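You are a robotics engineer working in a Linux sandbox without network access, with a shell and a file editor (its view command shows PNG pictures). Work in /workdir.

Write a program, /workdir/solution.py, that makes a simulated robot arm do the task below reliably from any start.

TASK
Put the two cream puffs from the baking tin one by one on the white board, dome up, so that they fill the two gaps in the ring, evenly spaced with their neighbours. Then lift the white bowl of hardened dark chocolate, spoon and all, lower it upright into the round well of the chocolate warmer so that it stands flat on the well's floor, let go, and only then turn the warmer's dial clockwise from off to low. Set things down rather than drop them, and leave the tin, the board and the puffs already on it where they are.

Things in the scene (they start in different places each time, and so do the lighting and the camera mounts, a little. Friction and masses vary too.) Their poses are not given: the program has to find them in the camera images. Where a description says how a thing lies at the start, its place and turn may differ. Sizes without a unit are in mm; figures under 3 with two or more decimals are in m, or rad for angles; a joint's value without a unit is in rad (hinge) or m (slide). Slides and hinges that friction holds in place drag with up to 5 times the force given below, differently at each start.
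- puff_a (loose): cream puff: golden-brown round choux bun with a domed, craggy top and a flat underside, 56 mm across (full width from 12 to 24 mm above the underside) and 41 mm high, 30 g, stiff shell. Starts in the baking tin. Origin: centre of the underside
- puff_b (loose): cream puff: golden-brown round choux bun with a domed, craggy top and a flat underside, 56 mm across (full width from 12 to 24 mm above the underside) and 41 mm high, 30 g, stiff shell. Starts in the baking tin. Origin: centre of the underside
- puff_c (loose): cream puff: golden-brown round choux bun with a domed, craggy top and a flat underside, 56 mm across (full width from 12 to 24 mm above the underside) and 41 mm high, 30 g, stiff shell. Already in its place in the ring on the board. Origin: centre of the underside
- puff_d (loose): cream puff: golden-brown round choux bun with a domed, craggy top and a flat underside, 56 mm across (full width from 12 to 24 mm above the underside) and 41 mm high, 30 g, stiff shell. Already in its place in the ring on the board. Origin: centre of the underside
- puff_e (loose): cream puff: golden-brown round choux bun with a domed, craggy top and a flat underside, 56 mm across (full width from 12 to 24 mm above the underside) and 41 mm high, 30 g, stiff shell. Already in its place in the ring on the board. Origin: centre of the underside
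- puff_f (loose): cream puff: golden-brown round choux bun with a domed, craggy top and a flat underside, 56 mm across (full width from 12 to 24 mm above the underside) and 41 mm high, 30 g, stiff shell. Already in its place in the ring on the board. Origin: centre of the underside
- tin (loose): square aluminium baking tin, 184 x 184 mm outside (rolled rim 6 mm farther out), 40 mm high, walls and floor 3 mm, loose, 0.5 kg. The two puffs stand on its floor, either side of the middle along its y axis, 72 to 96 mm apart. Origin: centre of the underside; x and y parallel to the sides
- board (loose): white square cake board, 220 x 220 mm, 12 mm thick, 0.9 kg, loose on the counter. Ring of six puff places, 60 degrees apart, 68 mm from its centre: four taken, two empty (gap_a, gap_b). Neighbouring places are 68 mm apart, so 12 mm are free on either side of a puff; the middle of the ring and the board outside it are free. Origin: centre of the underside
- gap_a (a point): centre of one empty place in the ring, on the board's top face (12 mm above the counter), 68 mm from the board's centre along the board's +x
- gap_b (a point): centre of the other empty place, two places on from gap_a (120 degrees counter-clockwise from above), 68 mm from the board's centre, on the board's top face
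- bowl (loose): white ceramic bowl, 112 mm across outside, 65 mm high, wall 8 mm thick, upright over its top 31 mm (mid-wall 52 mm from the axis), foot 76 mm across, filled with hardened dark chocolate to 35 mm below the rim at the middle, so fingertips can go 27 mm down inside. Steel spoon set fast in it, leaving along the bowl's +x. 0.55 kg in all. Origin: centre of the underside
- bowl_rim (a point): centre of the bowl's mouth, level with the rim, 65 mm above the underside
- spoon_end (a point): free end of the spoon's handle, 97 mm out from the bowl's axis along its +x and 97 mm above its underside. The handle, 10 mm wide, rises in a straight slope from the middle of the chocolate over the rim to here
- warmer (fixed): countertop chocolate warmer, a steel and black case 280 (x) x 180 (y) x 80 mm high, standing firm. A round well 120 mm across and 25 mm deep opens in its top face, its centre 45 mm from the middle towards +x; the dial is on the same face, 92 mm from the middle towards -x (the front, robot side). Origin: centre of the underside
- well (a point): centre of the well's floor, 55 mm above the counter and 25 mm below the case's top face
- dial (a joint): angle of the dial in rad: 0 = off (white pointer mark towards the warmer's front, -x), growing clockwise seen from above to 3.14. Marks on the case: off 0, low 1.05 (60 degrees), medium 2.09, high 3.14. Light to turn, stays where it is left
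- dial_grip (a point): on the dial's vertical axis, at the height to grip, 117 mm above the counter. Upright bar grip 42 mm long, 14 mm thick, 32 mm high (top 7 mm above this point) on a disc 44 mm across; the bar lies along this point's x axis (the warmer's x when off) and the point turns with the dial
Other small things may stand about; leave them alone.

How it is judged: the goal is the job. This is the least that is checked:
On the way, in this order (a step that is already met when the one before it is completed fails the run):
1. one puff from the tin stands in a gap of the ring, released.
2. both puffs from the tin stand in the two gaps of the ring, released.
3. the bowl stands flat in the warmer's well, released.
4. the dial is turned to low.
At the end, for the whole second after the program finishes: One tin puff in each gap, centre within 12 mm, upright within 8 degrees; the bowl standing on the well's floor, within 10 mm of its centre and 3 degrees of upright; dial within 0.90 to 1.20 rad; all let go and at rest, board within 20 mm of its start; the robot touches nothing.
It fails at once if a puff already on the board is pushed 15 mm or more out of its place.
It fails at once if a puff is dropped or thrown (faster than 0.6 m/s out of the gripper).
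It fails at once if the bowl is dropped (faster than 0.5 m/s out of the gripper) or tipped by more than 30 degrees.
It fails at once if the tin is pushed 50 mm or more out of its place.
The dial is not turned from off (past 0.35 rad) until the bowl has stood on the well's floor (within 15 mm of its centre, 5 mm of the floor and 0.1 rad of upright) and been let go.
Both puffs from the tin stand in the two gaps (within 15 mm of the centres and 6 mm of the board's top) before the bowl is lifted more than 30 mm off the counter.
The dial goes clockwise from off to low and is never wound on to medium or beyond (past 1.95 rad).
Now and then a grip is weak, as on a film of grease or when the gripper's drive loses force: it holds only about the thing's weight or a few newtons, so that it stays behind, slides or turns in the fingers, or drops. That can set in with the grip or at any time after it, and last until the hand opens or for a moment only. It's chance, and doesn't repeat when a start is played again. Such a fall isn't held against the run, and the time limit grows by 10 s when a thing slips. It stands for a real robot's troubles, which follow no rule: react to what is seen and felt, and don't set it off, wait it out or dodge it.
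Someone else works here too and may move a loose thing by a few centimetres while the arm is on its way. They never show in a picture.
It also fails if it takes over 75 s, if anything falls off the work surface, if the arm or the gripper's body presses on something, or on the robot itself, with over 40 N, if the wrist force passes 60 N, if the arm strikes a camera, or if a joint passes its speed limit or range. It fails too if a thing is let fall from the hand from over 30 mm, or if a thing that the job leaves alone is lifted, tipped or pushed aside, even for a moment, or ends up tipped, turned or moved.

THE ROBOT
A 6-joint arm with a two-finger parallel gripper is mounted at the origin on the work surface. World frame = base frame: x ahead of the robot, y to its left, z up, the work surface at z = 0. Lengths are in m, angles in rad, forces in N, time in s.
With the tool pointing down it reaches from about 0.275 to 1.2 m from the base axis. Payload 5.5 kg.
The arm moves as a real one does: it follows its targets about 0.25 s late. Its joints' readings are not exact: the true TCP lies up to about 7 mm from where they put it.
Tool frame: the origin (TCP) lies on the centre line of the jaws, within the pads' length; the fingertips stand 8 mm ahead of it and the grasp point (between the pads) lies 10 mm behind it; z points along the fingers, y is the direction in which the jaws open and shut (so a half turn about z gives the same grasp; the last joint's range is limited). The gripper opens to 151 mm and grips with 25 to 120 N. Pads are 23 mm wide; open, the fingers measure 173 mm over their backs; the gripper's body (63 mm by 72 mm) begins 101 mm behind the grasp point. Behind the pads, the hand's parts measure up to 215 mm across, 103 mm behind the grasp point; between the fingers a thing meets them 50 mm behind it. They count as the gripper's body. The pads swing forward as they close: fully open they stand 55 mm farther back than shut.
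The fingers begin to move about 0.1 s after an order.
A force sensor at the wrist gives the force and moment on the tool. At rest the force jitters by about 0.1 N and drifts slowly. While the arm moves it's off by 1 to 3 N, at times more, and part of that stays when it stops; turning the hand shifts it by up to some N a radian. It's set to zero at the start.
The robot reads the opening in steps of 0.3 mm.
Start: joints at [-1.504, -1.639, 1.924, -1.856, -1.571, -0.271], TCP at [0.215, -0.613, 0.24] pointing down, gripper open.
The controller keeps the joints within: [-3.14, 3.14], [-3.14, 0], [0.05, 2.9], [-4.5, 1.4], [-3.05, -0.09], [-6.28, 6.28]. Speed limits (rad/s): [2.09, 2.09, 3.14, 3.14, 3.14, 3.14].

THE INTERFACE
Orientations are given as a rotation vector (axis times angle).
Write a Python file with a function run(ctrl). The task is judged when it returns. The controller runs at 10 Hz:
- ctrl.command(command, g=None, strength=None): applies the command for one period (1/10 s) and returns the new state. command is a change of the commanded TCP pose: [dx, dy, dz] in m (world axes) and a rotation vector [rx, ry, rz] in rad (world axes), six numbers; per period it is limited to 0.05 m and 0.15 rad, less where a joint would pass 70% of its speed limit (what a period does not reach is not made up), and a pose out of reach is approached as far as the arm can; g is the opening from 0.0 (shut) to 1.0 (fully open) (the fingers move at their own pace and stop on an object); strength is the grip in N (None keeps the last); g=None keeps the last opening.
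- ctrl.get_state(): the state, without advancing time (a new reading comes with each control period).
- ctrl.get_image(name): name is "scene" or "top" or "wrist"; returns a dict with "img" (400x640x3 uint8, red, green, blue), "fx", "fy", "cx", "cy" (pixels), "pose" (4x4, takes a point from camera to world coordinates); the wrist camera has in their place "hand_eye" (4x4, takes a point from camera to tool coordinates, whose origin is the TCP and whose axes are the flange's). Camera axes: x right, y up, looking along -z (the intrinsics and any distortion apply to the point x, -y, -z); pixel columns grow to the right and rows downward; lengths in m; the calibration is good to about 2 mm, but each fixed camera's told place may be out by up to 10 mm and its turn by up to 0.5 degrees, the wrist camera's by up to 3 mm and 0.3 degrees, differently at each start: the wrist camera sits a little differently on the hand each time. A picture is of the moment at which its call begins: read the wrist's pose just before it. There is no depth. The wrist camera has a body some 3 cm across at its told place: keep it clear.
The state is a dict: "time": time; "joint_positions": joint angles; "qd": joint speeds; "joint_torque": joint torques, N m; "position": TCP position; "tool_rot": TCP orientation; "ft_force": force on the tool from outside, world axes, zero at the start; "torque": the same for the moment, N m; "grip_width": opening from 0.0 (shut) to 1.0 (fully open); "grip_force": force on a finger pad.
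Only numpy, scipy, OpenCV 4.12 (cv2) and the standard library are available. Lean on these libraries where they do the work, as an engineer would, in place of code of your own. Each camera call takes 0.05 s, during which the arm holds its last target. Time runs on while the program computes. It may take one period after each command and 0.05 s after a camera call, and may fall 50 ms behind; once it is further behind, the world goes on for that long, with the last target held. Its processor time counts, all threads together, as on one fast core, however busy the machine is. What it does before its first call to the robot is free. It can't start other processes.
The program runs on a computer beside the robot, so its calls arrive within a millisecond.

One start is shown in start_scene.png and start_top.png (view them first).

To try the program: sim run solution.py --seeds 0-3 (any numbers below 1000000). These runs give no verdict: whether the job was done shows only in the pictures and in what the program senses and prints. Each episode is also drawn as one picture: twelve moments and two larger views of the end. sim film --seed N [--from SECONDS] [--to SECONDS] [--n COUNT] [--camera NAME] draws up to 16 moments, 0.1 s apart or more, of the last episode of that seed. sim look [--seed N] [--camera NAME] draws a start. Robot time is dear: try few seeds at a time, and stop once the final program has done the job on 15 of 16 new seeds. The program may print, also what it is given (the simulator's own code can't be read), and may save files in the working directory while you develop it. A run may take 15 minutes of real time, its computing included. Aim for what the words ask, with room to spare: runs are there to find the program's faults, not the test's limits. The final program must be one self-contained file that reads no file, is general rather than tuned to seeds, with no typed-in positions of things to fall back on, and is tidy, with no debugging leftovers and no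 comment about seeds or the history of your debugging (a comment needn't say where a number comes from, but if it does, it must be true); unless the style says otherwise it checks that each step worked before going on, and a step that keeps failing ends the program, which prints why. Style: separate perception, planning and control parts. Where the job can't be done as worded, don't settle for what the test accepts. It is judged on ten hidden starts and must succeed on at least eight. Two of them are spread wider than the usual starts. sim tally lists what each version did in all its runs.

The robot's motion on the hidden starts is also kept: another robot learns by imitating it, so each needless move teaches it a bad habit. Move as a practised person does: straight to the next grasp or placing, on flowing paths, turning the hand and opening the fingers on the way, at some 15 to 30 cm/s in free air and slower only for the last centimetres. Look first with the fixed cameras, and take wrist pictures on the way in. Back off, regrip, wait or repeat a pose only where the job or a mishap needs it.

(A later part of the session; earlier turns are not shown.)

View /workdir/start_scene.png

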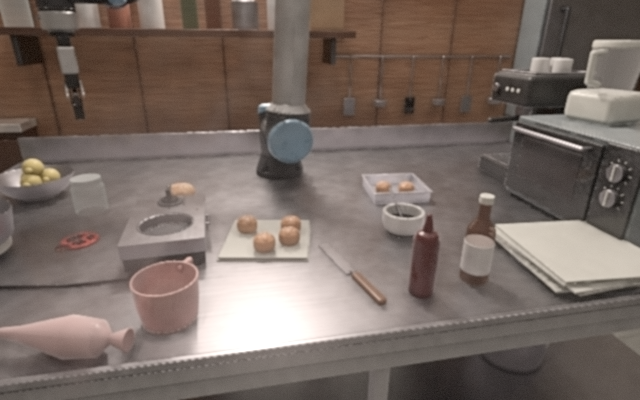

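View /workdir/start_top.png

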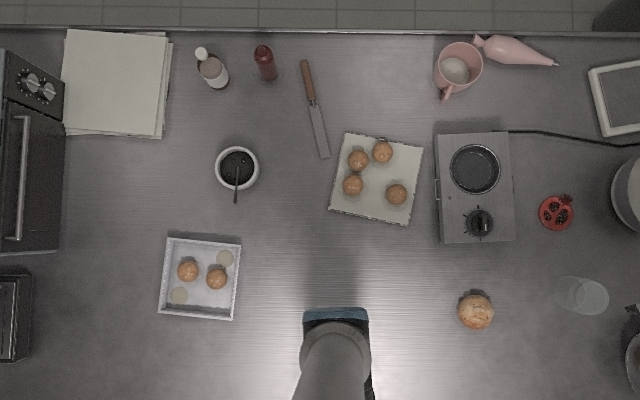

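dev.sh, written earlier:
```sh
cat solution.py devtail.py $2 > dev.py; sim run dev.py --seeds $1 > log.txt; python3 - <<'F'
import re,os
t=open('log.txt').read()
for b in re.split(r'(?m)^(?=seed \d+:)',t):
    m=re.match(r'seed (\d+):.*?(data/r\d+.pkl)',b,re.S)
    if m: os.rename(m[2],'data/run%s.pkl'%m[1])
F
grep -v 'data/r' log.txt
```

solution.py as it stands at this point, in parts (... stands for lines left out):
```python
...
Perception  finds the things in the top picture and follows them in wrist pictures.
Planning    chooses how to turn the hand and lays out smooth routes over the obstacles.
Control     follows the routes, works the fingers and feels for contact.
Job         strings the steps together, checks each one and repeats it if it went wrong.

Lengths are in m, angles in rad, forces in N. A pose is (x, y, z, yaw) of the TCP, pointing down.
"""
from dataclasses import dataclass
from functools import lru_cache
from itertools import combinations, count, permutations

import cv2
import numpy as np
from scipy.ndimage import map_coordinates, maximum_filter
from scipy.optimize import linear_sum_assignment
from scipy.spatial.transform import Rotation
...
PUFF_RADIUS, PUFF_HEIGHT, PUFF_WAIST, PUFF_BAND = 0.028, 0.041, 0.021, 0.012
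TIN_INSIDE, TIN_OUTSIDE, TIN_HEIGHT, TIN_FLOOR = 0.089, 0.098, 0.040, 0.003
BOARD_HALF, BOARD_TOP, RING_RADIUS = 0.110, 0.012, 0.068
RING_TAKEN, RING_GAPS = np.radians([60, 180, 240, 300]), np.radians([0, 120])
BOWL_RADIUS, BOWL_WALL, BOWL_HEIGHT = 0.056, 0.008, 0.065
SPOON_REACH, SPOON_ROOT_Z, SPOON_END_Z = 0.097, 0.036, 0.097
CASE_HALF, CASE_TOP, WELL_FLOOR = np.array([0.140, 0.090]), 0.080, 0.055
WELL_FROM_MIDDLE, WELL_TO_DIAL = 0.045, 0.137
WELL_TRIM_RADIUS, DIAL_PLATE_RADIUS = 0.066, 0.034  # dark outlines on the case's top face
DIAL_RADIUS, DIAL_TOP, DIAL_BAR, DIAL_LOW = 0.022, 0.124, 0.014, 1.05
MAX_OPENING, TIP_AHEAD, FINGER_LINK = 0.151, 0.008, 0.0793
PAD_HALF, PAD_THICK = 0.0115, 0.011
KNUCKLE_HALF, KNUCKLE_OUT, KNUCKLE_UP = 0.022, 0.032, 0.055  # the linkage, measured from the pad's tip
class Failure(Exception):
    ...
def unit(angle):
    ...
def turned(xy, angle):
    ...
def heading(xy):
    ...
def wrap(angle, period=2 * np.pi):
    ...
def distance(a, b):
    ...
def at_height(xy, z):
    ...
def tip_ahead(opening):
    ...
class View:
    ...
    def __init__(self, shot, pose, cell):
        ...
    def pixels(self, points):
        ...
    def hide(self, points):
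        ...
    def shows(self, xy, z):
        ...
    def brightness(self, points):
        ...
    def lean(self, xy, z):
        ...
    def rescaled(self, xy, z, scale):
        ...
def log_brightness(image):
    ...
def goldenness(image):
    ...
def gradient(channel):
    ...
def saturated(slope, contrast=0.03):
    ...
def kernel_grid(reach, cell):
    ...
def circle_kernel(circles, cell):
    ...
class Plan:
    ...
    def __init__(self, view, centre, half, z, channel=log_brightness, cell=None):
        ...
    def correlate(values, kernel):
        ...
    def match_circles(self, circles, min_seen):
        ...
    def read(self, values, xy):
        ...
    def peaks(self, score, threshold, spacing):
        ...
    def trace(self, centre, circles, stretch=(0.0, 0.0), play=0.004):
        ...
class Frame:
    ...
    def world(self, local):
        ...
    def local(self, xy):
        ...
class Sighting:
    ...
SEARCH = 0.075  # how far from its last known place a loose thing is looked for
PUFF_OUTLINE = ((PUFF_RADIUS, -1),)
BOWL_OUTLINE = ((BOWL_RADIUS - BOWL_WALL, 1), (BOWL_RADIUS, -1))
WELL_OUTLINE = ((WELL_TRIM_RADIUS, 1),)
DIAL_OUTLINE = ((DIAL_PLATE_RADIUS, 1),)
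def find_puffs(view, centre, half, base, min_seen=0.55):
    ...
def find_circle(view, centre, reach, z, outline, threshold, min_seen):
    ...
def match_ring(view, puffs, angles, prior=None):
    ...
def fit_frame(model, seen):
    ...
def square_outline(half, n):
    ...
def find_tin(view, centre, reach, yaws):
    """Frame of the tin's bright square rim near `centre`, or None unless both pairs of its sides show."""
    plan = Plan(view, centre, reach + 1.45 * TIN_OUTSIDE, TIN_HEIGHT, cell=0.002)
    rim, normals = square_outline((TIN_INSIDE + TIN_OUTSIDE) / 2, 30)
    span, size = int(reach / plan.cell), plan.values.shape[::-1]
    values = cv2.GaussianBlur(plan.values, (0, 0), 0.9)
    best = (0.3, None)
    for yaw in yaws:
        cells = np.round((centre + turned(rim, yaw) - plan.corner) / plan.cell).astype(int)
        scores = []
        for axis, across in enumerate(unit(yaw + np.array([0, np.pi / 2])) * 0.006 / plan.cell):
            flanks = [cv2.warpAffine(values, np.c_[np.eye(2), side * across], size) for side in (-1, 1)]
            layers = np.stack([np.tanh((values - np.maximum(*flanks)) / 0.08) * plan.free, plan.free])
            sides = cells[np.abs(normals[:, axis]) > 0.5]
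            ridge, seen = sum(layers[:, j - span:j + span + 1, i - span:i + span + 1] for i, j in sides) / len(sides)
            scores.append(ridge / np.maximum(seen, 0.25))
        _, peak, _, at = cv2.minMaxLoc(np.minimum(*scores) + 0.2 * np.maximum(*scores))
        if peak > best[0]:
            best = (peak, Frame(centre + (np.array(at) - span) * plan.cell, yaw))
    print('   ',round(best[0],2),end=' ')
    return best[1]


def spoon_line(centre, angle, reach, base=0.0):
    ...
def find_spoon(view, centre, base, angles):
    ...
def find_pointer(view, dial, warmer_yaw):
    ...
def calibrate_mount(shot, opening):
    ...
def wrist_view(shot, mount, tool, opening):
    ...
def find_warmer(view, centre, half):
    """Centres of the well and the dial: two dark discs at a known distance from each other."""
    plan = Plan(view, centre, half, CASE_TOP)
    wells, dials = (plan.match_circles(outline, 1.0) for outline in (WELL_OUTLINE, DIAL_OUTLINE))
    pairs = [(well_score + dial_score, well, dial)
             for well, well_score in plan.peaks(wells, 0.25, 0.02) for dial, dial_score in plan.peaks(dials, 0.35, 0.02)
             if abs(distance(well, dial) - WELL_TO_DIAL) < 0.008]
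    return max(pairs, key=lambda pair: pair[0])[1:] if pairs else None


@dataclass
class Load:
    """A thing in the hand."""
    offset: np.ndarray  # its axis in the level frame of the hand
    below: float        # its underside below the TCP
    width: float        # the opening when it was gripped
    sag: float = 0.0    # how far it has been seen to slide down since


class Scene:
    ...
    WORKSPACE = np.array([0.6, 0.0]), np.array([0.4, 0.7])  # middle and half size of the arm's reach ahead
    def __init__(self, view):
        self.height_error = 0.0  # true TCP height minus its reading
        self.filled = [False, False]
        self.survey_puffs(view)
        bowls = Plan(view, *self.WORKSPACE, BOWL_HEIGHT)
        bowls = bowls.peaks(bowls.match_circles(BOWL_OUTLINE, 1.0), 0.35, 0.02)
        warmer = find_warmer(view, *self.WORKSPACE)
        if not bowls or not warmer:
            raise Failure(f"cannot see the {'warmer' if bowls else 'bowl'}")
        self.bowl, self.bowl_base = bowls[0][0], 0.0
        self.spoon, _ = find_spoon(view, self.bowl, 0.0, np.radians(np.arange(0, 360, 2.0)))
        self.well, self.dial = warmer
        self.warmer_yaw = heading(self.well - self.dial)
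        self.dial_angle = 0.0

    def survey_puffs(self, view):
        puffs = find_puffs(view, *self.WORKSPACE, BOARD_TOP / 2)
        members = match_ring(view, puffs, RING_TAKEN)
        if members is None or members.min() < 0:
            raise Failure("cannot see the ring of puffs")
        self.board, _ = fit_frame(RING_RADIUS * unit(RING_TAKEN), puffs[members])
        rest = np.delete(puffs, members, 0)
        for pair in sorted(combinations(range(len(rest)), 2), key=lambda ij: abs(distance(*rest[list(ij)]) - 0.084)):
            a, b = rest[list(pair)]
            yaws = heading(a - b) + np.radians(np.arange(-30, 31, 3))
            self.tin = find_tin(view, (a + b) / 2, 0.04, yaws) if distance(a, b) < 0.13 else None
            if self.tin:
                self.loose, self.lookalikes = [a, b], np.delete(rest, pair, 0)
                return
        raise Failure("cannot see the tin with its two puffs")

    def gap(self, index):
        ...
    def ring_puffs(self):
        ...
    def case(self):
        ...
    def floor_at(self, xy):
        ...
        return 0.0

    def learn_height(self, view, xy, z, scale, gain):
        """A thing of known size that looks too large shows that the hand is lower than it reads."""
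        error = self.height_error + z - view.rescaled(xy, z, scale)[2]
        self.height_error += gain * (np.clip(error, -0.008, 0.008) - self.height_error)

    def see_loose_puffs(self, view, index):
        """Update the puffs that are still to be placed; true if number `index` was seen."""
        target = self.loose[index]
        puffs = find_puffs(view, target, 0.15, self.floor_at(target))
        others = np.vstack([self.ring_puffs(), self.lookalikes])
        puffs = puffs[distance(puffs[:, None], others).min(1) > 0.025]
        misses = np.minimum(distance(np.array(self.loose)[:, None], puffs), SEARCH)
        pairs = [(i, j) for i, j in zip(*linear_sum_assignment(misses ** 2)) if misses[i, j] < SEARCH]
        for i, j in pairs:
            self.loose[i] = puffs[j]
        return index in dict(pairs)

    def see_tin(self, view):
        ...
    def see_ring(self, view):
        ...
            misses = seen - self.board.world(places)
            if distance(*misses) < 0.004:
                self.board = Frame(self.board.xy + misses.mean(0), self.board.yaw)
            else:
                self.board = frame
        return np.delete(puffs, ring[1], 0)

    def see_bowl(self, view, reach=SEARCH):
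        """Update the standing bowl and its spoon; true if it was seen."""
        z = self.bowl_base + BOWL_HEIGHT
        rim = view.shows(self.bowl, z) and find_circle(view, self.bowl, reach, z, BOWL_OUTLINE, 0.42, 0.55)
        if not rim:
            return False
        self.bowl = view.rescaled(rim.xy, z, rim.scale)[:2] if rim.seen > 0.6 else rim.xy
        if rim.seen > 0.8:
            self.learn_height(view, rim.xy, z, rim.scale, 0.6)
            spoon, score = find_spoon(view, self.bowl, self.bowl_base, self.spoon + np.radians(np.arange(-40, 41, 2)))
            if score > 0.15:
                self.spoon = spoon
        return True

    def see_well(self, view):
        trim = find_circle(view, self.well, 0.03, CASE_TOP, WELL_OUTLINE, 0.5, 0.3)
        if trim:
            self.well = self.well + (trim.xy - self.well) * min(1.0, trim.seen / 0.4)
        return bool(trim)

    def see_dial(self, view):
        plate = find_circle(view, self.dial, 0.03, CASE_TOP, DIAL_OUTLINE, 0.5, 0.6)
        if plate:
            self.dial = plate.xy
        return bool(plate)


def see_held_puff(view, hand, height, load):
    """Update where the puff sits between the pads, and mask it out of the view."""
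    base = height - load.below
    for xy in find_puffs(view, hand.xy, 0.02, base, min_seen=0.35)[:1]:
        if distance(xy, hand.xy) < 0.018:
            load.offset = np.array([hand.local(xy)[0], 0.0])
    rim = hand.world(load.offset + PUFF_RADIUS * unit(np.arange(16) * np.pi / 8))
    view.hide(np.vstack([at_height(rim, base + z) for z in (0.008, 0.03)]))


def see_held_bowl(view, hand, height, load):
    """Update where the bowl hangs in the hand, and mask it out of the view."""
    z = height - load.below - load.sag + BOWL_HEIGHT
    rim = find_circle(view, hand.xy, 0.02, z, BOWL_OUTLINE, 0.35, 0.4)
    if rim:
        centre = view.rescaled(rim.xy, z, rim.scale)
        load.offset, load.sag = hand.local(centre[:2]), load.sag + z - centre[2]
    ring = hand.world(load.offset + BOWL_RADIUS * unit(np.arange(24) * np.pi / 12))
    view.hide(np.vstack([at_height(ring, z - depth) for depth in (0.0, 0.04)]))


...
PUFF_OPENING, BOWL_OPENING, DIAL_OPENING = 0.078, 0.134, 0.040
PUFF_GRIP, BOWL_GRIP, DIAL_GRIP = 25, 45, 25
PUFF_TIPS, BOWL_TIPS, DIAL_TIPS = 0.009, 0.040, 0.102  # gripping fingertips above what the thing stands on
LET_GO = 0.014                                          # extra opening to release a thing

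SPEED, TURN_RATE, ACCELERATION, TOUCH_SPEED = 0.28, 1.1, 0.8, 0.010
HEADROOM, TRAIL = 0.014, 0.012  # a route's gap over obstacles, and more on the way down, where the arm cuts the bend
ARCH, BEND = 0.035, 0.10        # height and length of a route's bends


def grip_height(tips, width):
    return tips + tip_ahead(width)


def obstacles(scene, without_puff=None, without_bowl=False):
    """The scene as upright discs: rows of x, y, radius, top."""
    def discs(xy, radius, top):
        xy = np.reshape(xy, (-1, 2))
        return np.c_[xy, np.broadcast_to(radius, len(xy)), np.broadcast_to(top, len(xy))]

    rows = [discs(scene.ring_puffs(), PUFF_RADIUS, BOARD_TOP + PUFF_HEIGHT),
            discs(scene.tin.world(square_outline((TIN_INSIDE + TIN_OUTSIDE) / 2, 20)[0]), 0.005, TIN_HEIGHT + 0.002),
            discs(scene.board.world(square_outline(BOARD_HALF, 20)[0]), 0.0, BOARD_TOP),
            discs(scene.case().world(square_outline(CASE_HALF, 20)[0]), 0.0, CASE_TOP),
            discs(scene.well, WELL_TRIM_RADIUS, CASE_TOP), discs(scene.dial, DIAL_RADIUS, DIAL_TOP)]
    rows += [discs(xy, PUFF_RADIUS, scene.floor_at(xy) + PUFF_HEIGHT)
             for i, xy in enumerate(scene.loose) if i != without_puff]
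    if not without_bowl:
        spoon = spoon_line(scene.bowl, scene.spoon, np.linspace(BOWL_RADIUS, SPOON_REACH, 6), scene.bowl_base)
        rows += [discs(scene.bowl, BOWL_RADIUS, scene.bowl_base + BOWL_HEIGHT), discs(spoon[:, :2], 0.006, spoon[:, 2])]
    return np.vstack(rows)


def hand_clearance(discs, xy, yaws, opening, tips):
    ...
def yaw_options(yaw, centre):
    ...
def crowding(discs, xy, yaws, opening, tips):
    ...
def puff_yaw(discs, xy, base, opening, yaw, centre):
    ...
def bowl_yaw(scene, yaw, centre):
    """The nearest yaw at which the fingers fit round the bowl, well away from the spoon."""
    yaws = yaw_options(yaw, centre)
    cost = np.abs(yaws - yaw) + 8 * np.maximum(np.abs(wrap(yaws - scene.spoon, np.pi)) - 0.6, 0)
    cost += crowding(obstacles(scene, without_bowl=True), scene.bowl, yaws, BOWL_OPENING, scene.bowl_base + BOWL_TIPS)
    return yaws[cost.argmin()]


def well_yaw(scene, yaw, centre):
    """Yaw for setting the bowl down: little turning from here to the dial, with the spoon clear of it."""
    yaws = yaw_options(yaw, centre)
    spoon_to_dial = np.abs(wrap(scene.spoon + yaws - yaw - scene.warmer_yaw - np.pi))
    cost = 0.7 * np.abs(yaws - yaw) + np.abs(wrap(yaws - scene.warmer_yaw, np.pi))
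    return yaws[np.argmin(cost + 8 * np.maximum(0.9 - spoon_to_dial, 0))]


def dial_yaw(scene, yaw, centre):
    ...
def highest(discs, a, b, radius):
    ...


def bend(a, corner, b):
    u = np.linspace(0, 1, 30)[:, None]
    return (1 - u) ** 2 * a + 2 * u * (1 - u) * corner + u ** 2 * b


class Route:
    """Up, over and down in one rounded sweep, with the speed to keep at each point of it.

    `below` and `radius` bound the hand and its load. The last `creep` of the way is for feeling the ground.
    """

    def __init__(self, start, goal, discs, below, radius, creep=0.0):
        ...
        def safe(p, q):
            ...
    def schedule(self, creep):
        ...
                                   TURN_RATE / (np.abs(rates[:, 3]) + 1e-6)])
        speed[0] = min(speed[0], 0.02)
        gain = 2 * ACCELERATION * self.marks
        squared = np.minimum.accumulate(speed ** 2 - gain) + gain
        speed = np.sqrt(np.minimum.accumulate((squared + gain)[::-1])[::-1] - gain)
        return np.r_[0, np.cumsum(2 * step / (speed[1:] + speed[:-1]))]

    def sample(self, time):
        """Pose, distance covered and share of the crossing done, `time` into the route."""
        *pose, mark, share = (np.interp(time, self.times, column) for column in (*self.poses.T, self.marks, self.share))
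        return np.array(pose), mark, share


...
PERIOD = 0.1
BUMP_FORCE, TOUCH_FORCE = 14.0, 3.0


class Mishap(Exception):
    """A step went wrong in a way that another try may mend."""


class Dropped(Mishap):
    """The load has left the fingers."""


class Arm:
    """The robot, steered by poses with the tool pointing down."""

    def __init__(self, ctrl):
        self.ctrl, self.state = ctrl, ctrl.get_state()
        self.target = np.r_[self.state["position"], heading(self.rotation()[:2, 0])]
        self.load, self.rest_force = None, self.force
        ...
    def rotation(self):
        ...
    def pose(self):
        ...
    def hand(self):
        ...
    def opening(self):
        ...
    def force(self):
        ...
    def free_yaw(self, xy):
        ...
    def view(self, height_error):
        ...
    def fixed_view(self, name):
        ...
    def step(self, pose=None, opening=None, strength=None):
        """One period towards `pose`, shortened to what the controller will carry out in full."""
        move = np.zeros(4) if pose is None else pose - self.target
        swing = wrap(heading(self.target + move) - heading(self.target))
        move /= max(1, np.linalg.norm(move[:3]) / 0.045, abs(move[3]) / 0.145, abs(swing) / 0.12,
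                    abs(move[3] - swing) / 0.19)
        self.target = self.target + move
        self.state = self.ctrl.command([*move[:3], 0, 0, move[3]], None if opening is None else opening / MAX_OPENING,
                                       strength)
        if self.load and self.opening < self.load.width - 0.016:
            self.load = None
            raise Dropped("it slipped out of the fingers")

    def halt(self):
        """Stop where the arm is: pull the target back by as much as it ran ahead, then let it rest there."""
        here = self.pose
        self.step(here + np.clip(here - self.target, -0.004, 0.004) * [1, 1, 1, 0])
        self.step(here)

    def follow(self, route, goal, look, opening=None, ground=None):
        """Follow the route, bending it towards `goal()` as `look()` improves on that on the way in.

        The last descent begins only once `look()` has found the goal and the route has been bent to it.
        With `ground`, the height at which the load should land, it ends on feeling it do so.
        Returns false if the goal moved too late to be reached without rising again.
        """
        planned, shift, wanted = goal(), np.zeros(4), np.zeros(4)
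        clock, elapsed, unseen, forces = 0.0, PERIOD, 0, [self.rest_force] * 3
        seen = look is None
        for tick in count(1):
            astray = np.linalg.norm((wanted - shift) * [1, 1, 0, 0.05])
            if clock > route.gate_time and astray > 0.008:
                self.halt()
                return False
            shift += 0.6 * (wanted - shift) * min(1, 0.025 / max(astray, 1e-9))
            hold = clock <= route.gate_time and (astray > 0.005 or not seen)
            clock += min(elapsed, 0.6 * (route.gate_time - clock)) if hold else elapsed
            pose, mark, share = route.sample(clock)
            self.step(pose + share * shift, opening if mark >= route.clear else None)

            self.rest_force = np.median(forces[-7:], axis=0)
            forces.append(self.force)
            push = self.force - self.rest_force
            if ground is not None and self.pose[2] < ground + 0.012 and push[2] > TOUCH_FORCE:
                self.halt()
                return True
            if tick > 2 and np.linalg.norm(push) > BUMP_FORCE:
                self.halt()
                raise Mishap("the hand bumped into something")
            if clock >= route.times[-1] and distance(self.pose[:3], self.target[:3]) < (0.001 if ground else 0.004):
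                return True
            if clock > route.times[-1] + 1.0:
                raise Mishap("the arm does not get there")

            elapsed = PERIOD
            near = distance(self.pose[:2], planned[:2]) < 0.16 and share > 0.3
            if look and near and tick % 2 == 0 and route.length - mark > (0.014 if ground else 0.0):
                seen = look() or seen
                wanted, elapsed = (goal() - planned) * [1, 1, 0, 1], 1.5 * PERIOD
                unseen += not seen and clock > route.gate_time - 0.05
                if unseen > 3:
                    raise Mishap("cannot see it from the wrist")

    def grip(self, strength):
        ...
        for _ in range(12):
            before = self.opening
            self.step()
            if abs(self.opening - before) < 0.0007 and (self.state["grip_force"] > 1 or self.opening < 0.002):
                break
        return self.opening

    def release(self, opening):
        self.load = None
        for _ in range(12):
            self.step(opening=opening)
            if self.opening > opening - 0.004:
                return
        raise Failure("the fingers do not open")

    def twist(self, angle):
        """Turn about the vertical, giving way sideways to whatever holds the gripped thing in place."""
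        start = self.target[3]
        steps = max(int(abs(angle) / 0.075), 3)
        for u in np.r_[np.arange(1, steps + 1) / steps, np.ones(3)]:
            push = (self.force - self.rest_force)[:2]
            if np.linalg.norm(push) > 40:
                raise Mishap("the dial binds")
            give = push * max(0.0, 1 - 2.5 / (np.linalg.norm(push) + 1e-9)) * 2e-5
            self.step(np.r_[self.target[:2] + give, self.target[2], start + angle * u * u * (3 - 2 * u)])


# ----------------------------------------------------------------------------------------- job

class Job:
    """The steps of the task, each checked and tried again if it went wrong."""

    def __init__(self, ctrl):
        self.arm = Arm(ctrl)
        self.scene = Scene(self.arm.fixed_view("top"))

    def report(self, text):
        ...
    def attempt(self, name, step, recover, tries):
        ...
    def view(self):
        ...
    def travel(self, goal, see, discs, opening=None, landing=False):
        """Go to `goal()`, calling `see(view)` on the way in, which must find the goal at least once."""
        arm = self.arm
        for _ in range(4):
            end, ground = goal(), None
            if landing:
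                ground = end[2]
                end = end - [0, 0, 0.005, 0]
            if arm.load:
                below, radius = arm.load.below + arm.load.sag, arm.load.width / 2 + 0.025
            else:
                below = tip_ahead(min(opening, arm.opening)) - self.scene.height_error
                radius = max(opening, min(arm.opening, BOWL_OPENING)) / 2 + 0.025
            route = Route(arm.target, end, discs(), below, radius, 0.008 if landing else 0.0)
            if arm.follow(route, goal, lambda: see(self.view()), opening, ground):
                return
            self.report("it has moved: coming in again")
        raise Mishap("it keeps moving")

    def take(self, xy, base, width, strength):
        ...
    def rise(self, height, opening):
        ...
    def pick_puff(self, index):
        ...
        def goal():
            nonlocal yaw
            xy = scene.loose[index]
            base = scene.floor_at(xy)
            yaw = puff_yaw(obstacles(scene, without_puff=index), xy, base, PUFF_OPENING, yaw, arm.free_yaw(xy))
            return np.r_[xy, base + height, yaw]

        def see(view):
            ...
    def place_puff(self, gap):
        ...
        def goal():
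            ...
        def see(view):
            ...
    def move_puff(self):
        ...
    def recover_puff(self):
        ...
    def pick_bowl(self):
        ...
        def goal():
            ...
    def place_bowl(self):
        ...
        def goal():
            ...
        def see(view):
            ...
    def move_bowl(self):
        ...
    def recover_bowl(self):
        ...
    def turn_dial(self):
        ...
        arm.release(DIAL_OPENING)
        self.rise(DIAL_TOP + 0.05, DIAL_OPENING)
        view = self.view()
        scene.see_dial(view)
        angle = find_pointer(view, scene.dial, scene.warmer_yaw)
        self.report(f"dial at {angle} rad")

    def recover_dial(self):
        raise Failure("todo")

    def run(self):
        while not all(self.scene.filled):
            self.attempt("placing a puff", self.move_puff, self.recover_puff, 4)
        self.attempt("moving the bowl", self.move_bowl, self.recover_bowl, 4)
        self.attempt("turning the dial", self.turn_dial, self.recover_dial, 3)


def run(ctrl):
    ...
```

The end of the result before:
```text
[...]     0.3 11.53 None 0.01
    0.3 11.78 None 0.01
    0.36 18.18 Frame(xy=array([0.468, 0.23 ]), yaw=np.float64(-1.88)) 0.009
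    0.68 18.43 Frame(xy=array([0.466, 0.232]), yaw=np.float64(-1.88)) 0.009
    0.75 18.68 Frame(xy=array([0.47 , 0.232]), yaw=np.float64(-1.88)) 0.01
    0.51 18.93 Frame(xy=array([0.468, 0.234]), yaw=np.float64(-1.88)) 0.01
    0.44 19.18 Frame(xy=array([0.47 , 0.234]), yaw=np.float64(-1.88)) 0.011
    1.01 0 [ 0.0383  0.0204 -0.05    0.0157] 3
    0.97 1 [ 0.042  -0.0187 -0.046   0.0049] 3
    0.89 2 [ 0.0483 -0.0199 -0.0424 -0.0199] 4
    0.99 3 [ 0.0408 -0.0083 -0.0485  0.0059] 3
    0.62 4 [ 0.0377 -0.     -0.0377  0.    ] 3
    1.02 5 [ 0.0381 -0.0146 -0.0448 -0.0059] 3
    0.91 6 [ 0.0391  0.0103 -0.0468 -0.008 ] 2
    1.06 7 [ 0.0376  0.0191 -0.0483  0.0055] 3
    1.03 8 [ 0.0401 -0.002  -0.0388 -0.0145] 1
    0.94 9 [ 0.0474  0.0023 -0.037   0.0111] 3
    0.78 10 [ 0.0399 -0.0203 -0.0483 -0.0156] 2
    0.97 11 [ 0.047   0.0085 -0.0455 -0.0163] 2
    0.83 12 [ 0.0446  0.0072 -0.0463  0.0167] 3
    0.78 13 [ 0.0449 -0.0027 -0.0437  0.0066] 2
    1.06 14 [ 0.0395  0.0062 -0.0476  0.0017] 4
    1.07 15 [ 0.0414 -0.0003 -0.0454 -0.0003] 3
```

```bash
cd /workdir; python3 - <<'E'
s=open('solution.py').read()
def rep(a,b):
    global s
    assert s.count(a)>=1,a
    s=s.replace(a,b)
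def cut(a,b,new):
    global s
    i=s.index(a);j=s.index(b,i) if b else len(s); s=s[:i]+new+s[j:]
rep("    print('   ',round(best[0],2),end=' ')\n","")
rep("best = (0.3, None)","best = (0.45, None)")
rep("from dataclasses import dataclass","from dataclasses import dataclass, field")
rep('''    sag: float = 0.0    # how far it has been seen to slide down since
''','''    sag: float = 0.0    # how far it has been seen to slide down since
    offsets_seen: list = field(default_factory=list)
''')
rep("if distance(a, b) < 0.13 else None","if 0.06 < distance(a, b) < 0.12 else None")
rep("        self.filled = [False, False]\n","        self.filled = [False, False]\n        self.tin_checked = False  # whether the wrist camera has confirmed the tin's place\n")
cut("    def see_loose_puffs","    def see_bowl",'''    def unaccounted(self, puffs, known=()):
        """Those of the puffs that are neither in the ring, nor `known`, nor some other golden thing."""
        others = np.vstack([self.ring_puffs(), self.lookalikes, *known])
        return puffs[distance(puffs[:, None], others).min(1) > 0.032]

    def see_loose_puffs(self, view, index):
        """Update the puffs that are still to be placed, and the tin; true if number `index` was seen."""
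        target = self.loose[index]
        puffs = self.unaccounted(find_puffs(view, target, 0.15, self.floor_at(target)))
        misses = np.minimum(distance(np.array(self.loose)[:, None], puffs), SEARCH)
        found = {i: puffs[j] for i, j in zip(*linear_sum_assignment(misses ** 2)) if misses[i, j] < SEARCH}
        shift = min((xy - self.loose[i] for i, xy in found.items()), key=np.linalg.norm, default=np.zeros(2))
        if not self.tin_checked and np.linalg.norm(shift) < 0.025:
            # So small a shift is the top camera's error, which the tin and both its puffs share.
            self.tin, self.loose = Frame(self.tin.xy + shift, self.tin.yaw), [xy + shift for xy in self.loose]
        self.loose = [found.get(i, xy) for i, xy in enumerate(self.loose)]
        tin = distance(target, self.tin.xy) < 0.2 and find_tin(view, self.tin.xy, 0.06,
                                                               self.tin.yaw + np.radians([0, -4, 4]))
        if tin:
            self.tin, self.tin_checked = tin, True
        return index in found

    def see_lost_puff(self, view, xy, half):
        """Add a puff near `xy` that is not yet accounted for to the loose ones; true if there is one."""
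        puffs = self.unaccounted(find_puffs(view, xy, half, BOARD_TOP / 2), self.loose)
        if len(puffs):
            self.loose.append(puffs[distance(puffs, xy).argmin()])
        return len(puffs) > 0

    def see_ring(self, view):
        """Update the board from the puffs that it started with; true if enough of them were seen."""
        puffs = find_puffs(view, self.board.xy, RING_RADIUS + SEARCH, BOARD_TOP)
        members = match_ring(view, puffs, np.r_[RING_TAKEN, RING_GAPS[self.filled]], self.board)
        if members is None or (members[:len(RING_TAKEN)] >= 0).sum() < 2:
            return False
        members = members[:len(RING_TAKEN)]
        places, seen = RING_RADIUS * unit(RING_TAKEN[members >= 0]), puffs[members[members >= 0]]
        frame, scale = fit_frame(places, seen)
        misses = seen - self.board.world(places)
        if len(places) > 2:
            z = BOARD_TOP + PUFF_WAIST
            self.board = Frame(view.rescaled(frame.xy, z, scale)[:2], frame.yaw)
            self.learn_height(view, frame.xy, z, scale, 0.4)
        elif distance(*misses) < 0.005:
            self.board = Frame(self.board.xy + misses.mean(0), self.board.yaw)
        else:
            self.board = frame
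        return True

''')
cut("    def see_bowl","    def see_dial",'''    def see_bowl(self, view):
        """Update the standing bowl and its spoon; true if it was seen."""
        z = self.bowl_base + BOWL_HEIGHT
        rim = find_circle(view, self.bowl, SEARCH, z, BOWL_OUTLINE, 0.42, 0.55)
        if not rim:
            return False
        self.bowl = view.rescaled(rim.xy, z, rim.scale)[:2] if rim.seen > 0.6 else rim.xy
        if rim.seen > 0.8:
            self.learn_height(view, rim.xy, z, rim.scale, 0.6)
            spoon, score = find_spoon(view, self.bowl, self.bowl_base, self.spoon + np.radians(np.arange(-40, 41, 2)))
            if score > 0.15:
                self.spoon = spoon
        return True

    def see_lost_bowl(self, view, xy, half):
        """Look for the bowl, upright on anything, near `xy`; true if it was found."""
        found = []
        for base in (0.0, BOARD_TOP, WELL_FLOOR, CASE_TOP):
            plan = Plan(view, xy, half + BOWL_RADIUS, base + BOWL_HEIGHT, cell=0.002)
            found += [(score, at, base) for at, score in plan.peaks(plan.match_circles(BOWL_OUTLINE, 0.6), 0.42, 0.02)
                      if abs(self.floor_at(at) - base) < 0.015]
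        if found:
            _, self.bowl, _ = max(found, key=lambda entry: entry[0])
            self.bowl_base = self.floor_at(self.bowl)
            spoon, score = find_spoon(view, self.bowl, self.bowl_base, np.radians(np.arange(0, 360, 2.0)))
            if score > 0.1:
                self.spoon = spoon
        return bool(found)

    def see_well(self, view):
        trim = find_circle(view, self.well, 0.04, CASE_TOP, WELL_OUTLINE, 0.5, 0.3)
        if trim:
            shift = (trim.xy - self.well) * min(1.0, trim.seen / 0.3)
            self.well, self.dial = self.well + shift, self.dial + shift
        return bool(trim)

''')
rep('''        if distance(xy, hand.xy) < 0.018:
            load.offset = np.array([hand.local(xy)[0], 0.0])
''','''        if distance(xy, hand.xy) < 0.018:
            load.offsets_seen.append(hand.local(xy)[0])
            load.offset = np.array([np.median(load.offsets_seen), 0.0])
            # To the slanting camera, a puff that has slid down looks as if it had come nearer.
            drift = load.offset[0] - load.offsets_seen[0]
            load.sag = min(2.5 * drift, 0.015) if drift > 0.002 else 0.0
''')
rep('''    if rim:
        centre = view.rescaled(rim.xy, z, rim.scale)
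        load.offset, load.sag = hand.local(centre[:2]), load.sag + z - centre[2]
''','''    if rim:
        centre = view.rescaled(rim.xy, z, rim.scale)
        load.offset, load.sag = hand.local(centre[:2]), load.sag + z - centre[2]
    else:
        load.sag += 0.008  # a rim that is not where it was has most likely slid down
''')
cut("class Route:","    def sample",'''class Route:
    """Up, over and down in one rounded sweep, timed to the speed that each part of it allows.

    `below` and `radius` bound the hand and its load. The gate is where the last straight descent begins.
    """

    def __init__(self, start, goal, discs, below, radius):
        a, b, turn = start[:2], goal[:2], goal[3] - start[3]
        span = distance(a, b)
        leg = (b - a) / max(span, 1e-6) * min(BEND, span / 2)
        arch = min(ARCH, span / 2)

        def safe(p, q):
            return highest(discs, p, q, radius) + HEADROOM + below

        if span < 0.004 and abs(turn) < 0.06:
            lift = drop = cruise = max(start[2], goal[2])
        else:
            lift, drop = max(start[2], safe(a, a + leg)), max(goal[2], safe(b - leg, b) + TRAIL * arch / ARCH)
            cruise = max(safe(a, b), drop + arch, safe(a, a + leg) + arch)
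        first = max(cruise, lift)
        over = np.vstack([bend(np.r_[a, lift], np.r_[a, first], np.r_[a + leg * (first > lift), first]),
                          bend(np.r_[b - leg, cruise], np.r_[b, cruise], np.r_[b, drop])])
        over = resample(over, np.linspace(0, 1, 200))
        share = np.r_[0, np.linspace(0, 1, len(over)), 1]
        yaws = start[3] + turn * (share + share ** 2 * (3 - 2 * share)) / 2
        poses = np.c_[np.vstack([start[:3], over, goal[:3]]), yaws]
        marks = arc_length(poses * LEVER)

        self.length, self.clear = marks[-1], marks[1]
        self.marks = np.linspace(0, self.length, max(int(self.length / 0.002), 4))
        self.poses = np.stack([np.interp(self.marks, marks, column) for column in poses.T], 1)
        self.share = np.interp(self.marks, marks, share)
        self.times = self.schedule()
        self.gate_time = self.time_at(marks[-2])

    def schedule(self):
        step = self.marks[1]
        rates = np.gradient(self.poses, step, axis=0)
        curvature = np.linalg.norm(np.gradient(rates[:, :3], step, axis=0), axis=1)
        speed = np.minimum.reduce([np.sqrt(1.5 * ACCELERATION / (curvature + 1e-6)),
                                   np.minimum(0.04 + 4.0 * (self.length - self.marks), SPEED),
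                                   TURN_RATE / (np.abs(rates[:, 3]) + 1e-6)])
        speed[0] = min(speed[0], 0.02)
        gain = 2 * ACCELERATION * self.marks
        squared = np.minimum.accumulate(speed ** 2 - gain) + gain
        speed = np.sqrt(np.minimum.accumulate((squared + gain)[::-1])[::-1] - gain)
        return np.r_[0, np.cumsum(2 * step / (speed[1:] + speed[:-1]))]

    def time_at(self, mark):
        return np.interp(mark, self.marks, self.times, right=np.inf)

''')
rep('''class Route:''','''def arc_length(points):
    return np.r_[0, np.cumsum(distance(points[1:], points[:-1]) + 1e-9)]


def resample(points, shares):
    marks = arc_length(points)
    return np.stack([np.interp(shares * marks[-1], marks, column) for column in points.T], 1)


class Route:''')
rep("ARCH, BEND = 0.035, 0.10        # height and length of a route's bends","ARCH, BEND = 0.035, 0.10        # height and length of a route's bends\nLEVER = np.array([1, 1, 1, 0.05])  # turns the parts of a pose into distances travelled by the fingers")
cut("class Dropped","class Arm:","")
rep('raise Dropped("it','raise Mishap("it')
cut("    def follow(","    def release(",'''    def follow(self, route, goal, look, opening=None, ground=None, check=None):
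        """Follow the route, bending it towards `goal()` as `look()` improves on that on the way in.

        The last descent begins only once `look()` has found the goal and the route has been bent to it.
        With `ground`, the height at which the load should land, it ends on feeling it do so.
        `check()` is called once the hand has come clear of its starting place.
        Returns false if the goal moved too late to be reached without rising again.
        """
        planned, shift, wanted = goal(), np.zeros(4), np.zeros(4)
        clock, mark, elapsed, unseen, forces = 0.0, 0.0, PERIOD, 0, [self.rest_force] * 3
        seen = look is None
        for tick in count(1):
            astray = np.linalg.norm((wanted - shift) * LEVER)
            descending = clock > route.gate_time
            if descending and astray > 0.008:
                self.halt()
                return False
            shift += 0.6 * (wanted - shift) * min(1, 0.025 / max(astray, 1e-9))
            advance = elapsed
            if not descending and (astray > 0.005 or not seen):
                advance = min(advance, 0.6 * (route.gate_time - clock))
            if ground and descending:
                above = max(self.target[2] - ground - self.load.sag - 0.003, 0)
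                advance = min(advance, route.time_at(mark + PERIOD * (TOUCH_SPEED + 3.5 * above)) - clock)
            clock += advance
            pose, mark, share = route.sample(clock)
            self.step(pose + share * shift, opening if mark >= route.clear else None)

            self.rest_force = np.median(forces[-7:], axis=0)
            forces.append(self.force)
            push = self.force - self.rest_force
            if ground and descending and self.pose[2] < ground + self.load.sag + 0.008 and push[2] > TOUCH_FORCE:
                self.halt()
                return True
            if tick > 2 and np.linalg.norm(push) > BUMP_FORCE:
                self.halt()
                raise Mishap("the hand bumped into something")
            if clock >= route.times[-1] and distance(self.pose[:3], self.target[:3]) < (0.001 if ground else 0.004):
                return True
            if clock > route.times[-1] + 1.0:
                raise Mishap("the arm does not get there")

            elapsed = PERIOD
            near = distance(self.pose[:2], planned[:2]) < 0.16 and share > 0.3
            if check and self.pose[2] > route.poses[0, 2] + 0.02:
                check()
                check, elapsed = None, 1.5 * PERIOD
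            elif look and near and tick % 2 == 0 and route.length - mark > (0.014 if ground else 0.0):
                seen = look() or seen
                wanted, elapsed = (goal() - planned) * [1, 1, 0, 1], 1.5 * PERIOD
                unseen += not seen and clock > route.gate_time - 0.05
                if unseen > 3:
                    raise Mishap("cannot see it from the wrist")

    def grip(self, width, strength):
        """Close the fingers on something about `width` across."""
        self.step(opening=0.0, strength=strength)
        for _ in range(12):
            before = self.opening
            self.step()
            firm = self.state["grip_force"] > 0.8 * strength and abs(self.opening - width) < 0.004
            if firm or abs(self.opening - before) < 0.0005:
                break
        if abs(self.opening - width) > 0.008:
            raise Mishap(f"the fingers closed to {self.opening * 1000:.0f} mm")

''')
rep("self.opening > opening - 0.004","abs(self.opening - opening) < 0.004")
rep("np.ones(3)]:","np.ones(2)]:")
cut("class Job:",None,'''class Job:
    """The steps of the task, each checked and tried again if it went wrong."""

    def __init__(self, ctrl):
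        self.arm = Arm(ctrl)
        self.scene = Scene(self.arm.fixed_view("top"))

    def run(self):
        for _ in RING_GAPS:
            self.attempt("placing a puff", self.move_puff, self.recover_puff)
        self.attempt("moving the bowl", self.move_bowl, self.recover_bowl)
        self.attempt("turning the dial", self.turn_dial, self.recover_dial)

    def report(self, text):
        print(f"{self.arm.state['time']:5.1f} s: {text}")

    def attempt(self, name, step, recover):
        for tries in range(TRIES):
            try:
                if tries:
                    recover()
                return step()
            except Mishap as mishap:
                self.report(f"{name}: {mishap}")
        raise Failure(f"{name} went wrong {TRIES} times")

    def view(self):
        return self.arm.view(self.scene.height_error)

    def travel(self, goal, see, discs, opening=None, check=None):
        """Go to `goal()`, calling `see(view)` on the way in. A load is set down there by feel."""
        arm = self.arm
        for _ in range(TRIES):
            end, ground = goal(), None
            if arm.load:
                end, ground = end - [0, 0, OVERTRAVEL, 0], end[2]
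                below, radius = arm.load.below + arm.load.sag, arm.load.width / 2 + 0.025
            else:
                below = tip_ahead(min(opening, arm.opening))
                radius = max(opening, min(arm.opening, BOWL_OPENING)) / 2 + 0.025
            route = Route(arm.target, end, discs(), below - self.scene.height_error, radius)
            if arm.follow(route, goal, see and (lambda: see(self.view())), opening, ground, check):
                return
            self.report("it has moved: coming in again")
        raise Mishap("it keeps moving")

    def rise(self, height, opening=None):
        """Straight up, unless the hand is that high already."""
        arm = self.arm
        if arm.target[2] < height - 0.005:
            goal = np.r_[arm.target[:2], height, arm.target[3]]
            arm.follow(Route(arm.target, goal, None, 0.0, 0.0), lambda: goal, None, opening)

    def take(self, xy, base, width, strength):
        """Grip the thing at `xy`, which stands on `base`."""
        arm = self.arm
        arm.grip(width, strength)
        ahead = arm.hand.local(xy)[0]
        arm.load = Load(np.array([ahead, 0.0]), arm.pose[2] + self.scene.height_error - base, arm.opening, 0.0, [ahead])

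    def search(self, name, see, opening):
        """Find a thing that has left the hand: from here, from higher up, then from either side."""
        arm = self.arm
        spot = arm.pose[:2]
        arm.release(max(opening, arm.opening))
        if see(self.view(), spot, 0.2):
            return
        self.rise(SEARCH_HEIGHT)
        if see(self.view(), spot, 0.3) or see(arm.fixed_view("top"), *Scene.WORKSPACE):
            return
        for side in (-0.16, 0.16):
            goal = np.r_[spot + side * unit(arm.target[3]), SEARCH_HEIGHT, arm.target[3]]
            if np.linalg.norm(goal[:2]) > 0.32:
                self.travel(lambda: goal, None, lambda: obstacles(self.scene), opening)
                if see(self.view(), goal[:2], 0.3) or see(arm.fixed_view("top"), *Scene.WORKSPACE):
                    return
        raise Failure(f"cannot find the {name}")

    # puffs

    def move_puff(self):
        arm, scene = self.arm, self.scene
        if not arm.load:
            self.pick_puff(int(np.argmin(distance(scene.loose, arm.target[:2]))))
        turns = np.abs(wrap(scene.board.yaw + RING_GAPS + np.pi / 2 - arm.target[3], np.pi))
        self.place_puff(int(np.argmin(turns + 10 * np.array(scene.filled))))

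    def pick_puff(self, index):
        arm, scene = self.arm, self.scene
        yaw = arm.target[3]
        height = grip_height(scene.floor_at(scene.loose[index]) + PUFF_TIPS, 2 * PUFF_RADIUS) - scene.height_error

        def goal():
            nonlocal yaw
            xy = scene.loose[index]
            discs = obstacles(scene, without_puff=index)
            yaw = puff_yaw(discs, xy, scene.floor_at(xy), PUFF_OPENING, yaw, arm.free_yaw(xy))
            return np.r_[xy, height, yaw]

        def see(view):
            if distance(scene.bowl, scene.loose[index]) < 0.18:
                scene.see_bowl(view)
            return scene.see_loose_puffs(view, index)

        self.travel(goal, see, lambda: obstacles(scene), PUFF_OPENING)
        xy = scene.loose.pop(index)
        self.take(xy, scene.floor_at(scene.loose[index] if False else xy), 2 * PUFF_RADIUS, PUFF_GRIP)

    def place_puff(self, gap):
        arm, scene, load = self.arm, self.scene, self.arm.load
        yaw, opening = arm.target[3], load.width + LET_GO
        height_error = scene.height_error

        def goal():
            nonlocal yaw
            xy = scene.gap(gap)
            yaw = puff_yaw(obstacles(scene), xy, BOARD_TOP, opening, yaw, arm.free_yaw(xy))
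            return np.r_[xy - turned(load.offset, yaw), BOARD_TOP + load.below - height_error, yaw]

        def see(view):
            see_held_puff(view, arm.hand, arm.pose[2] + height_error, load)
            if distance(scene.bowl, scene.gap(gap)) < 0.18:
                scene.see_bowl(view)
            return scene.see_ring(view)

        self.travel(goal, see, lambda: obstacles(scene))
        arm.release(opening)
        miss = distance(find_puffs(self.view(), scene.gap(gap), 0.03, BOARD_TOP, 0.35), scene.gap(gap)).min(initial=1.0)
        if miss > PLACED_WITHIN:
            raise Mishap("it does not stand in the middle of its gap")
        scene.filled[gap] = True
        self.report(f"puff stands {miss * 1000:.1f} mm from the middle of its gap")

    def recover_puff(self):
        arm, scene = self.arm, self.scene
        if arm.load:
            return self.rise(arm.load.below + 0.1)
        if len(scene.loose) == scene.filled.count(False):
            self.rise(0.1)
            if scene.see_loose_puffs(self.view(), int(np.argmin(distance(scene.loose, arm.target[:2])))):
                return
            del scene.loose[int(np.argmin(distance(scene.loose, arm.target[:2])))]
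        self.search("puff", scene.see_lost_puff, PUFF_OPENING)

    # bowl

    def move_bowl(self):
        if not self.arm.load:
            if self.bowl_is_placed():
                return
            self.pick_bowl()
        self.place_bowl()

    def bowl_is_placed(self):
        return self.scene.bowl_base == WELL_FLOOR and distance(self.scene.bowl, self.scene.well) < PLACED_WITHIN

    def pick_bowl(self):
        arm, scene = self.arm, self.scene
        yaw = arm.target[3]
        height = grip_height(scene.bowl_base + BOWL_TIPS, 2 * BOWL_RADIUS) - scene.height_error

        def goal():
            nonlocal yaw
            yaw = bowl_yaw(scene, yaw, arm.free_yaw(scene.bowl))
            return np.r_[scene.bowl, height, yaw]

        self.travel(goal, scene.see_bowl, lambda: obstacles(scene), BOWL_OPENING)
        self.take(scene.bowl, scene.bowl_base, 2 * BOWL_RADIUS, BOWL_GRIP)
        self.picked_at = arm.target

    def place_bowl(self):
        arm, scene, load = self.arm, self.scene, self.arm.load
        yaw = well_yaw(scene, scene.spoon - self.picked_at[3], arm.target[3], arm.free_yaw(scene.well))

        def goal():
            return np.r_[scene.well - turned(load.offset, yaw), WELL_FLOOR + load.below - scene.height_error, yaw]

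        def see(view):
            see_held_bowl(view, arm.hand, arm.pose[2] + scene.height_error, load)
            return scene.see_well(view)

        def check_hold():
            see_held_bowl(self.view(), arm.hand, arm.pose[2] + scene.height_error, load)
            if load.sag > 0.006 or arm.state["grip_force"] < 0.4 * BOWL_GRIP:
                arm.halt()
                raise Mishap("it is sliding in the fingers")

        just_picked = arm.target is self.picked_at
        self.travel(goal, see, lambda: obstacles(scene, without_bowl=True), check=check_hold if just_picked else None)
        arm.release(load.width + LET_GO)
        scene.bowl, scene.spoon = arm.hand.world(load.offset), scene.spoon + yaw - self.picked_at[3]
        view, z = self.view(), WELL_FLOOR + BOWL_HEIGHT
        rim = find_circle(view, scene.well, 0.03, z, BOWL_OUTLINE, 0.35, 0.4)
        if rim:
            centre = view.rescaled(rim.xy, z, rim.scale)
            scene.bowl, scene.bowl_base = centre[:2], WELL_FLOOR if centre[2] < z + 0.005 else centre[2] - BOWL_HEIGHT
        if not rim or not self.bowl_is_placed():
            raise Mishap("it does not stand on the middle of the well's floor")
        self.report(f"bowl stands {distance(scene.bowl, scene.well) * 1000:.1f} mm from the middle of the well")

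    def recover_bowl(self):
        arm, scene = self.arm, self.scene
        if arm.load and distance(arm.target[:2], self.picked_at[:2]) > 0.05:
            return self.rise(arm.load.below + CASE_TOP + 0.04)
        if arm.load:
            self.travel(lambda: self.picked_at, None, lambda: obstacles(scene, without_bowl=True)[:0])
        self.search("bowl", scene.see_lost_bowl, BOWL_OPENING)

    # dial

    def turn_dial(self):
        arm, scene = self.arm, self.scene
        if abs(scene.dial_angle - DIAL_LOW) > DIAL_WITHIN:
            yaw = dial_yaw(scene, arm.target[3], arm.free_yaw(scene.dial))
            height = grip_height(DIAL_TIPS, DIAL_BAR) - scene.height_error
            self.travel(lambda: np.r_[scene.dial, height, yaw], scene.see_dial, lambda: obstacles(scene), DIAL_OPENING)
            arm.grip(DIAL_BAR, DIAL_GRIP)
            arm.twist(scene.dial_angle - DIAL_LOW)
            self.recover_dial()
        if abs(scene.dial_angle - DIAL_LOW) > DIAL_WITHIN:
            raise Mishap(f"it stands at {scene.dial_angle:.2f} rad")
        self.report(f"dial stands at {scene.dial_angle:.2f} rad")

    def recover_dial(self):
        """Let go of the dial, rise clear of it and read its pointer."""
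        scene = self.scene
        self.arm.release(DIAL_OPENING)
        for height in (0.05, 0.09, 0.14):
            self.rise(DIAL_TOP + height)
            view = self.view()
            angle = find_pointer(view, scene.dial, scene.warmer_yaw)
            if angle is not None:
                scene.dial_angle = angle
                return
        raise Failure("cannot see the dial's pointer")


def run(ctrl):
    try:
        Job(ctrl).run()
    except Failure as failure:
        print(f"stopped: {failure}")
''')
rep("scene.floor_at(scene.loose[index] if False else xy)","scene.floor_at(xy)")
rep("recover_dial","read_dial")
rep("class Job:","TRIES, SEARCH_HEIGHT, OVERTRAVEL = 4, 0.22, 0.005\nPLACED_WITHIN, DIAL_WITHIN = 0.007, 0.10\n\n\nclass Job:")
rep("def well_yaw(scene, yaw, centre):","def well_yaw(scene, spoon_in_hand, yaw, centre):")
rep("wrap(scene.spoon + yaws - yaw - scene","wrap(yaws + spoon_in_hand - scene")
rep("self.scene = Scene(self.arm.fixed_view(\"top\"))","self.scene = Scene(self.arm.fixed_view(\"top\"))\n        self.picked_at = None  # the pose in which the bowl was last gripped")
rep("Route(arm.target, goal, None, 0.0, 0.0), lambda: goal, None, opening)","Route(arm.target, goal, None, 0.0, 0.0), lambda: goal, None)")
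rep("def rise(self, height, opening=None)","def rise(self, height)")
open('solution.py','w').write(s)
E
time bash dev.sh 0-3
```

```text
seed 0: ran (33.32 s, 0.27 s of it while the program computed)
  peaks (forces smoothed over 0.04 s; joint_speed as a share of its limit): {'wrist_N': 17.57, 'joint_speed': 0.45}
  printed:
      5.5 s: placing a puff: it slipped out of the fingers
     11.3 s: puff stands 0.7 mm from the middle of its gap
     18.8 s: puff stands 2.7 mm from the middle of its gap
     26.7 s: bowl stands 1.5 mm from the middle of the well
     31.8 s: dial stands at 1.04 rad
seed 1: ran (30.57 s, 0.32 s of it while the program computed)
  peaks (forces smoothed over 0.04 s; joint_speed as a share of its limit): {'wrist_N': 25.2, 'joint_speed': 0.39}
  printed:
      4.4 s: it has moved: coming in again
     10.0 s: puff stands 1.5 mm from the middle of its gap
     16.9 s: puff stands 0.5 mm from the middle of its gap
     24.0 s: bowl stands 1.3 mm from the middle of the well
     29.1 s: dial stands at 1.04 rad
seed 2: ran (29.1 s, 0.3 s of it while the program computed)
  peaks (forces smoothed over 0.04 s; joint_speed as a share of its limit): {'wrist_N': 25.44, 'joint_speed': 0.39}; upsets: ['bowl was moved 19 mm at 16.0 s']
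  printed:
      8.0 s: puff stands 0.7 mm from the middle of its gap
     14.4 s: puff stands 0.4 mm from the middle of its gap
     22.4 s: bowl stands 1.0 mm from the middle of the well
     27.6 s: dial stands at 1.03 rad
seed 3: ran (33.22 s, 0.27 s of it while the program computed)
  peaks (forces smoothed over 0.04 s; joint_speed as a share of its limit): {'wrist_N': 30.97, 'joint_speed': 0.36}; upsets: ['bowl was moved 25 mm at 3.6 s']
  printed:
      5.3 s: placing a puff: it slipped out of the fingers
     11.2 s: puff stands 1.6 mm from the middle of its gap
     17.8 s: puff stands 1.5 mm from the middle of its gap
     26.6 s: bowl stands 1.0 mm from the middle of the well
     31.7 s: dial stands at 1.04 rad
seed 0 drawn, picture: /workdir/pics/film_41_0.png
seed 1 drawn, picture: /workdir/pics/film_41_1.png
seed 2 drawn, picture: /workdir/pics/film_41_2.png
seed 3 drawn, picture: /workdir/pics/film_41_3.png
4 run

real	1m50.311s
user	0m0.081s
sys	0m0.026s
```

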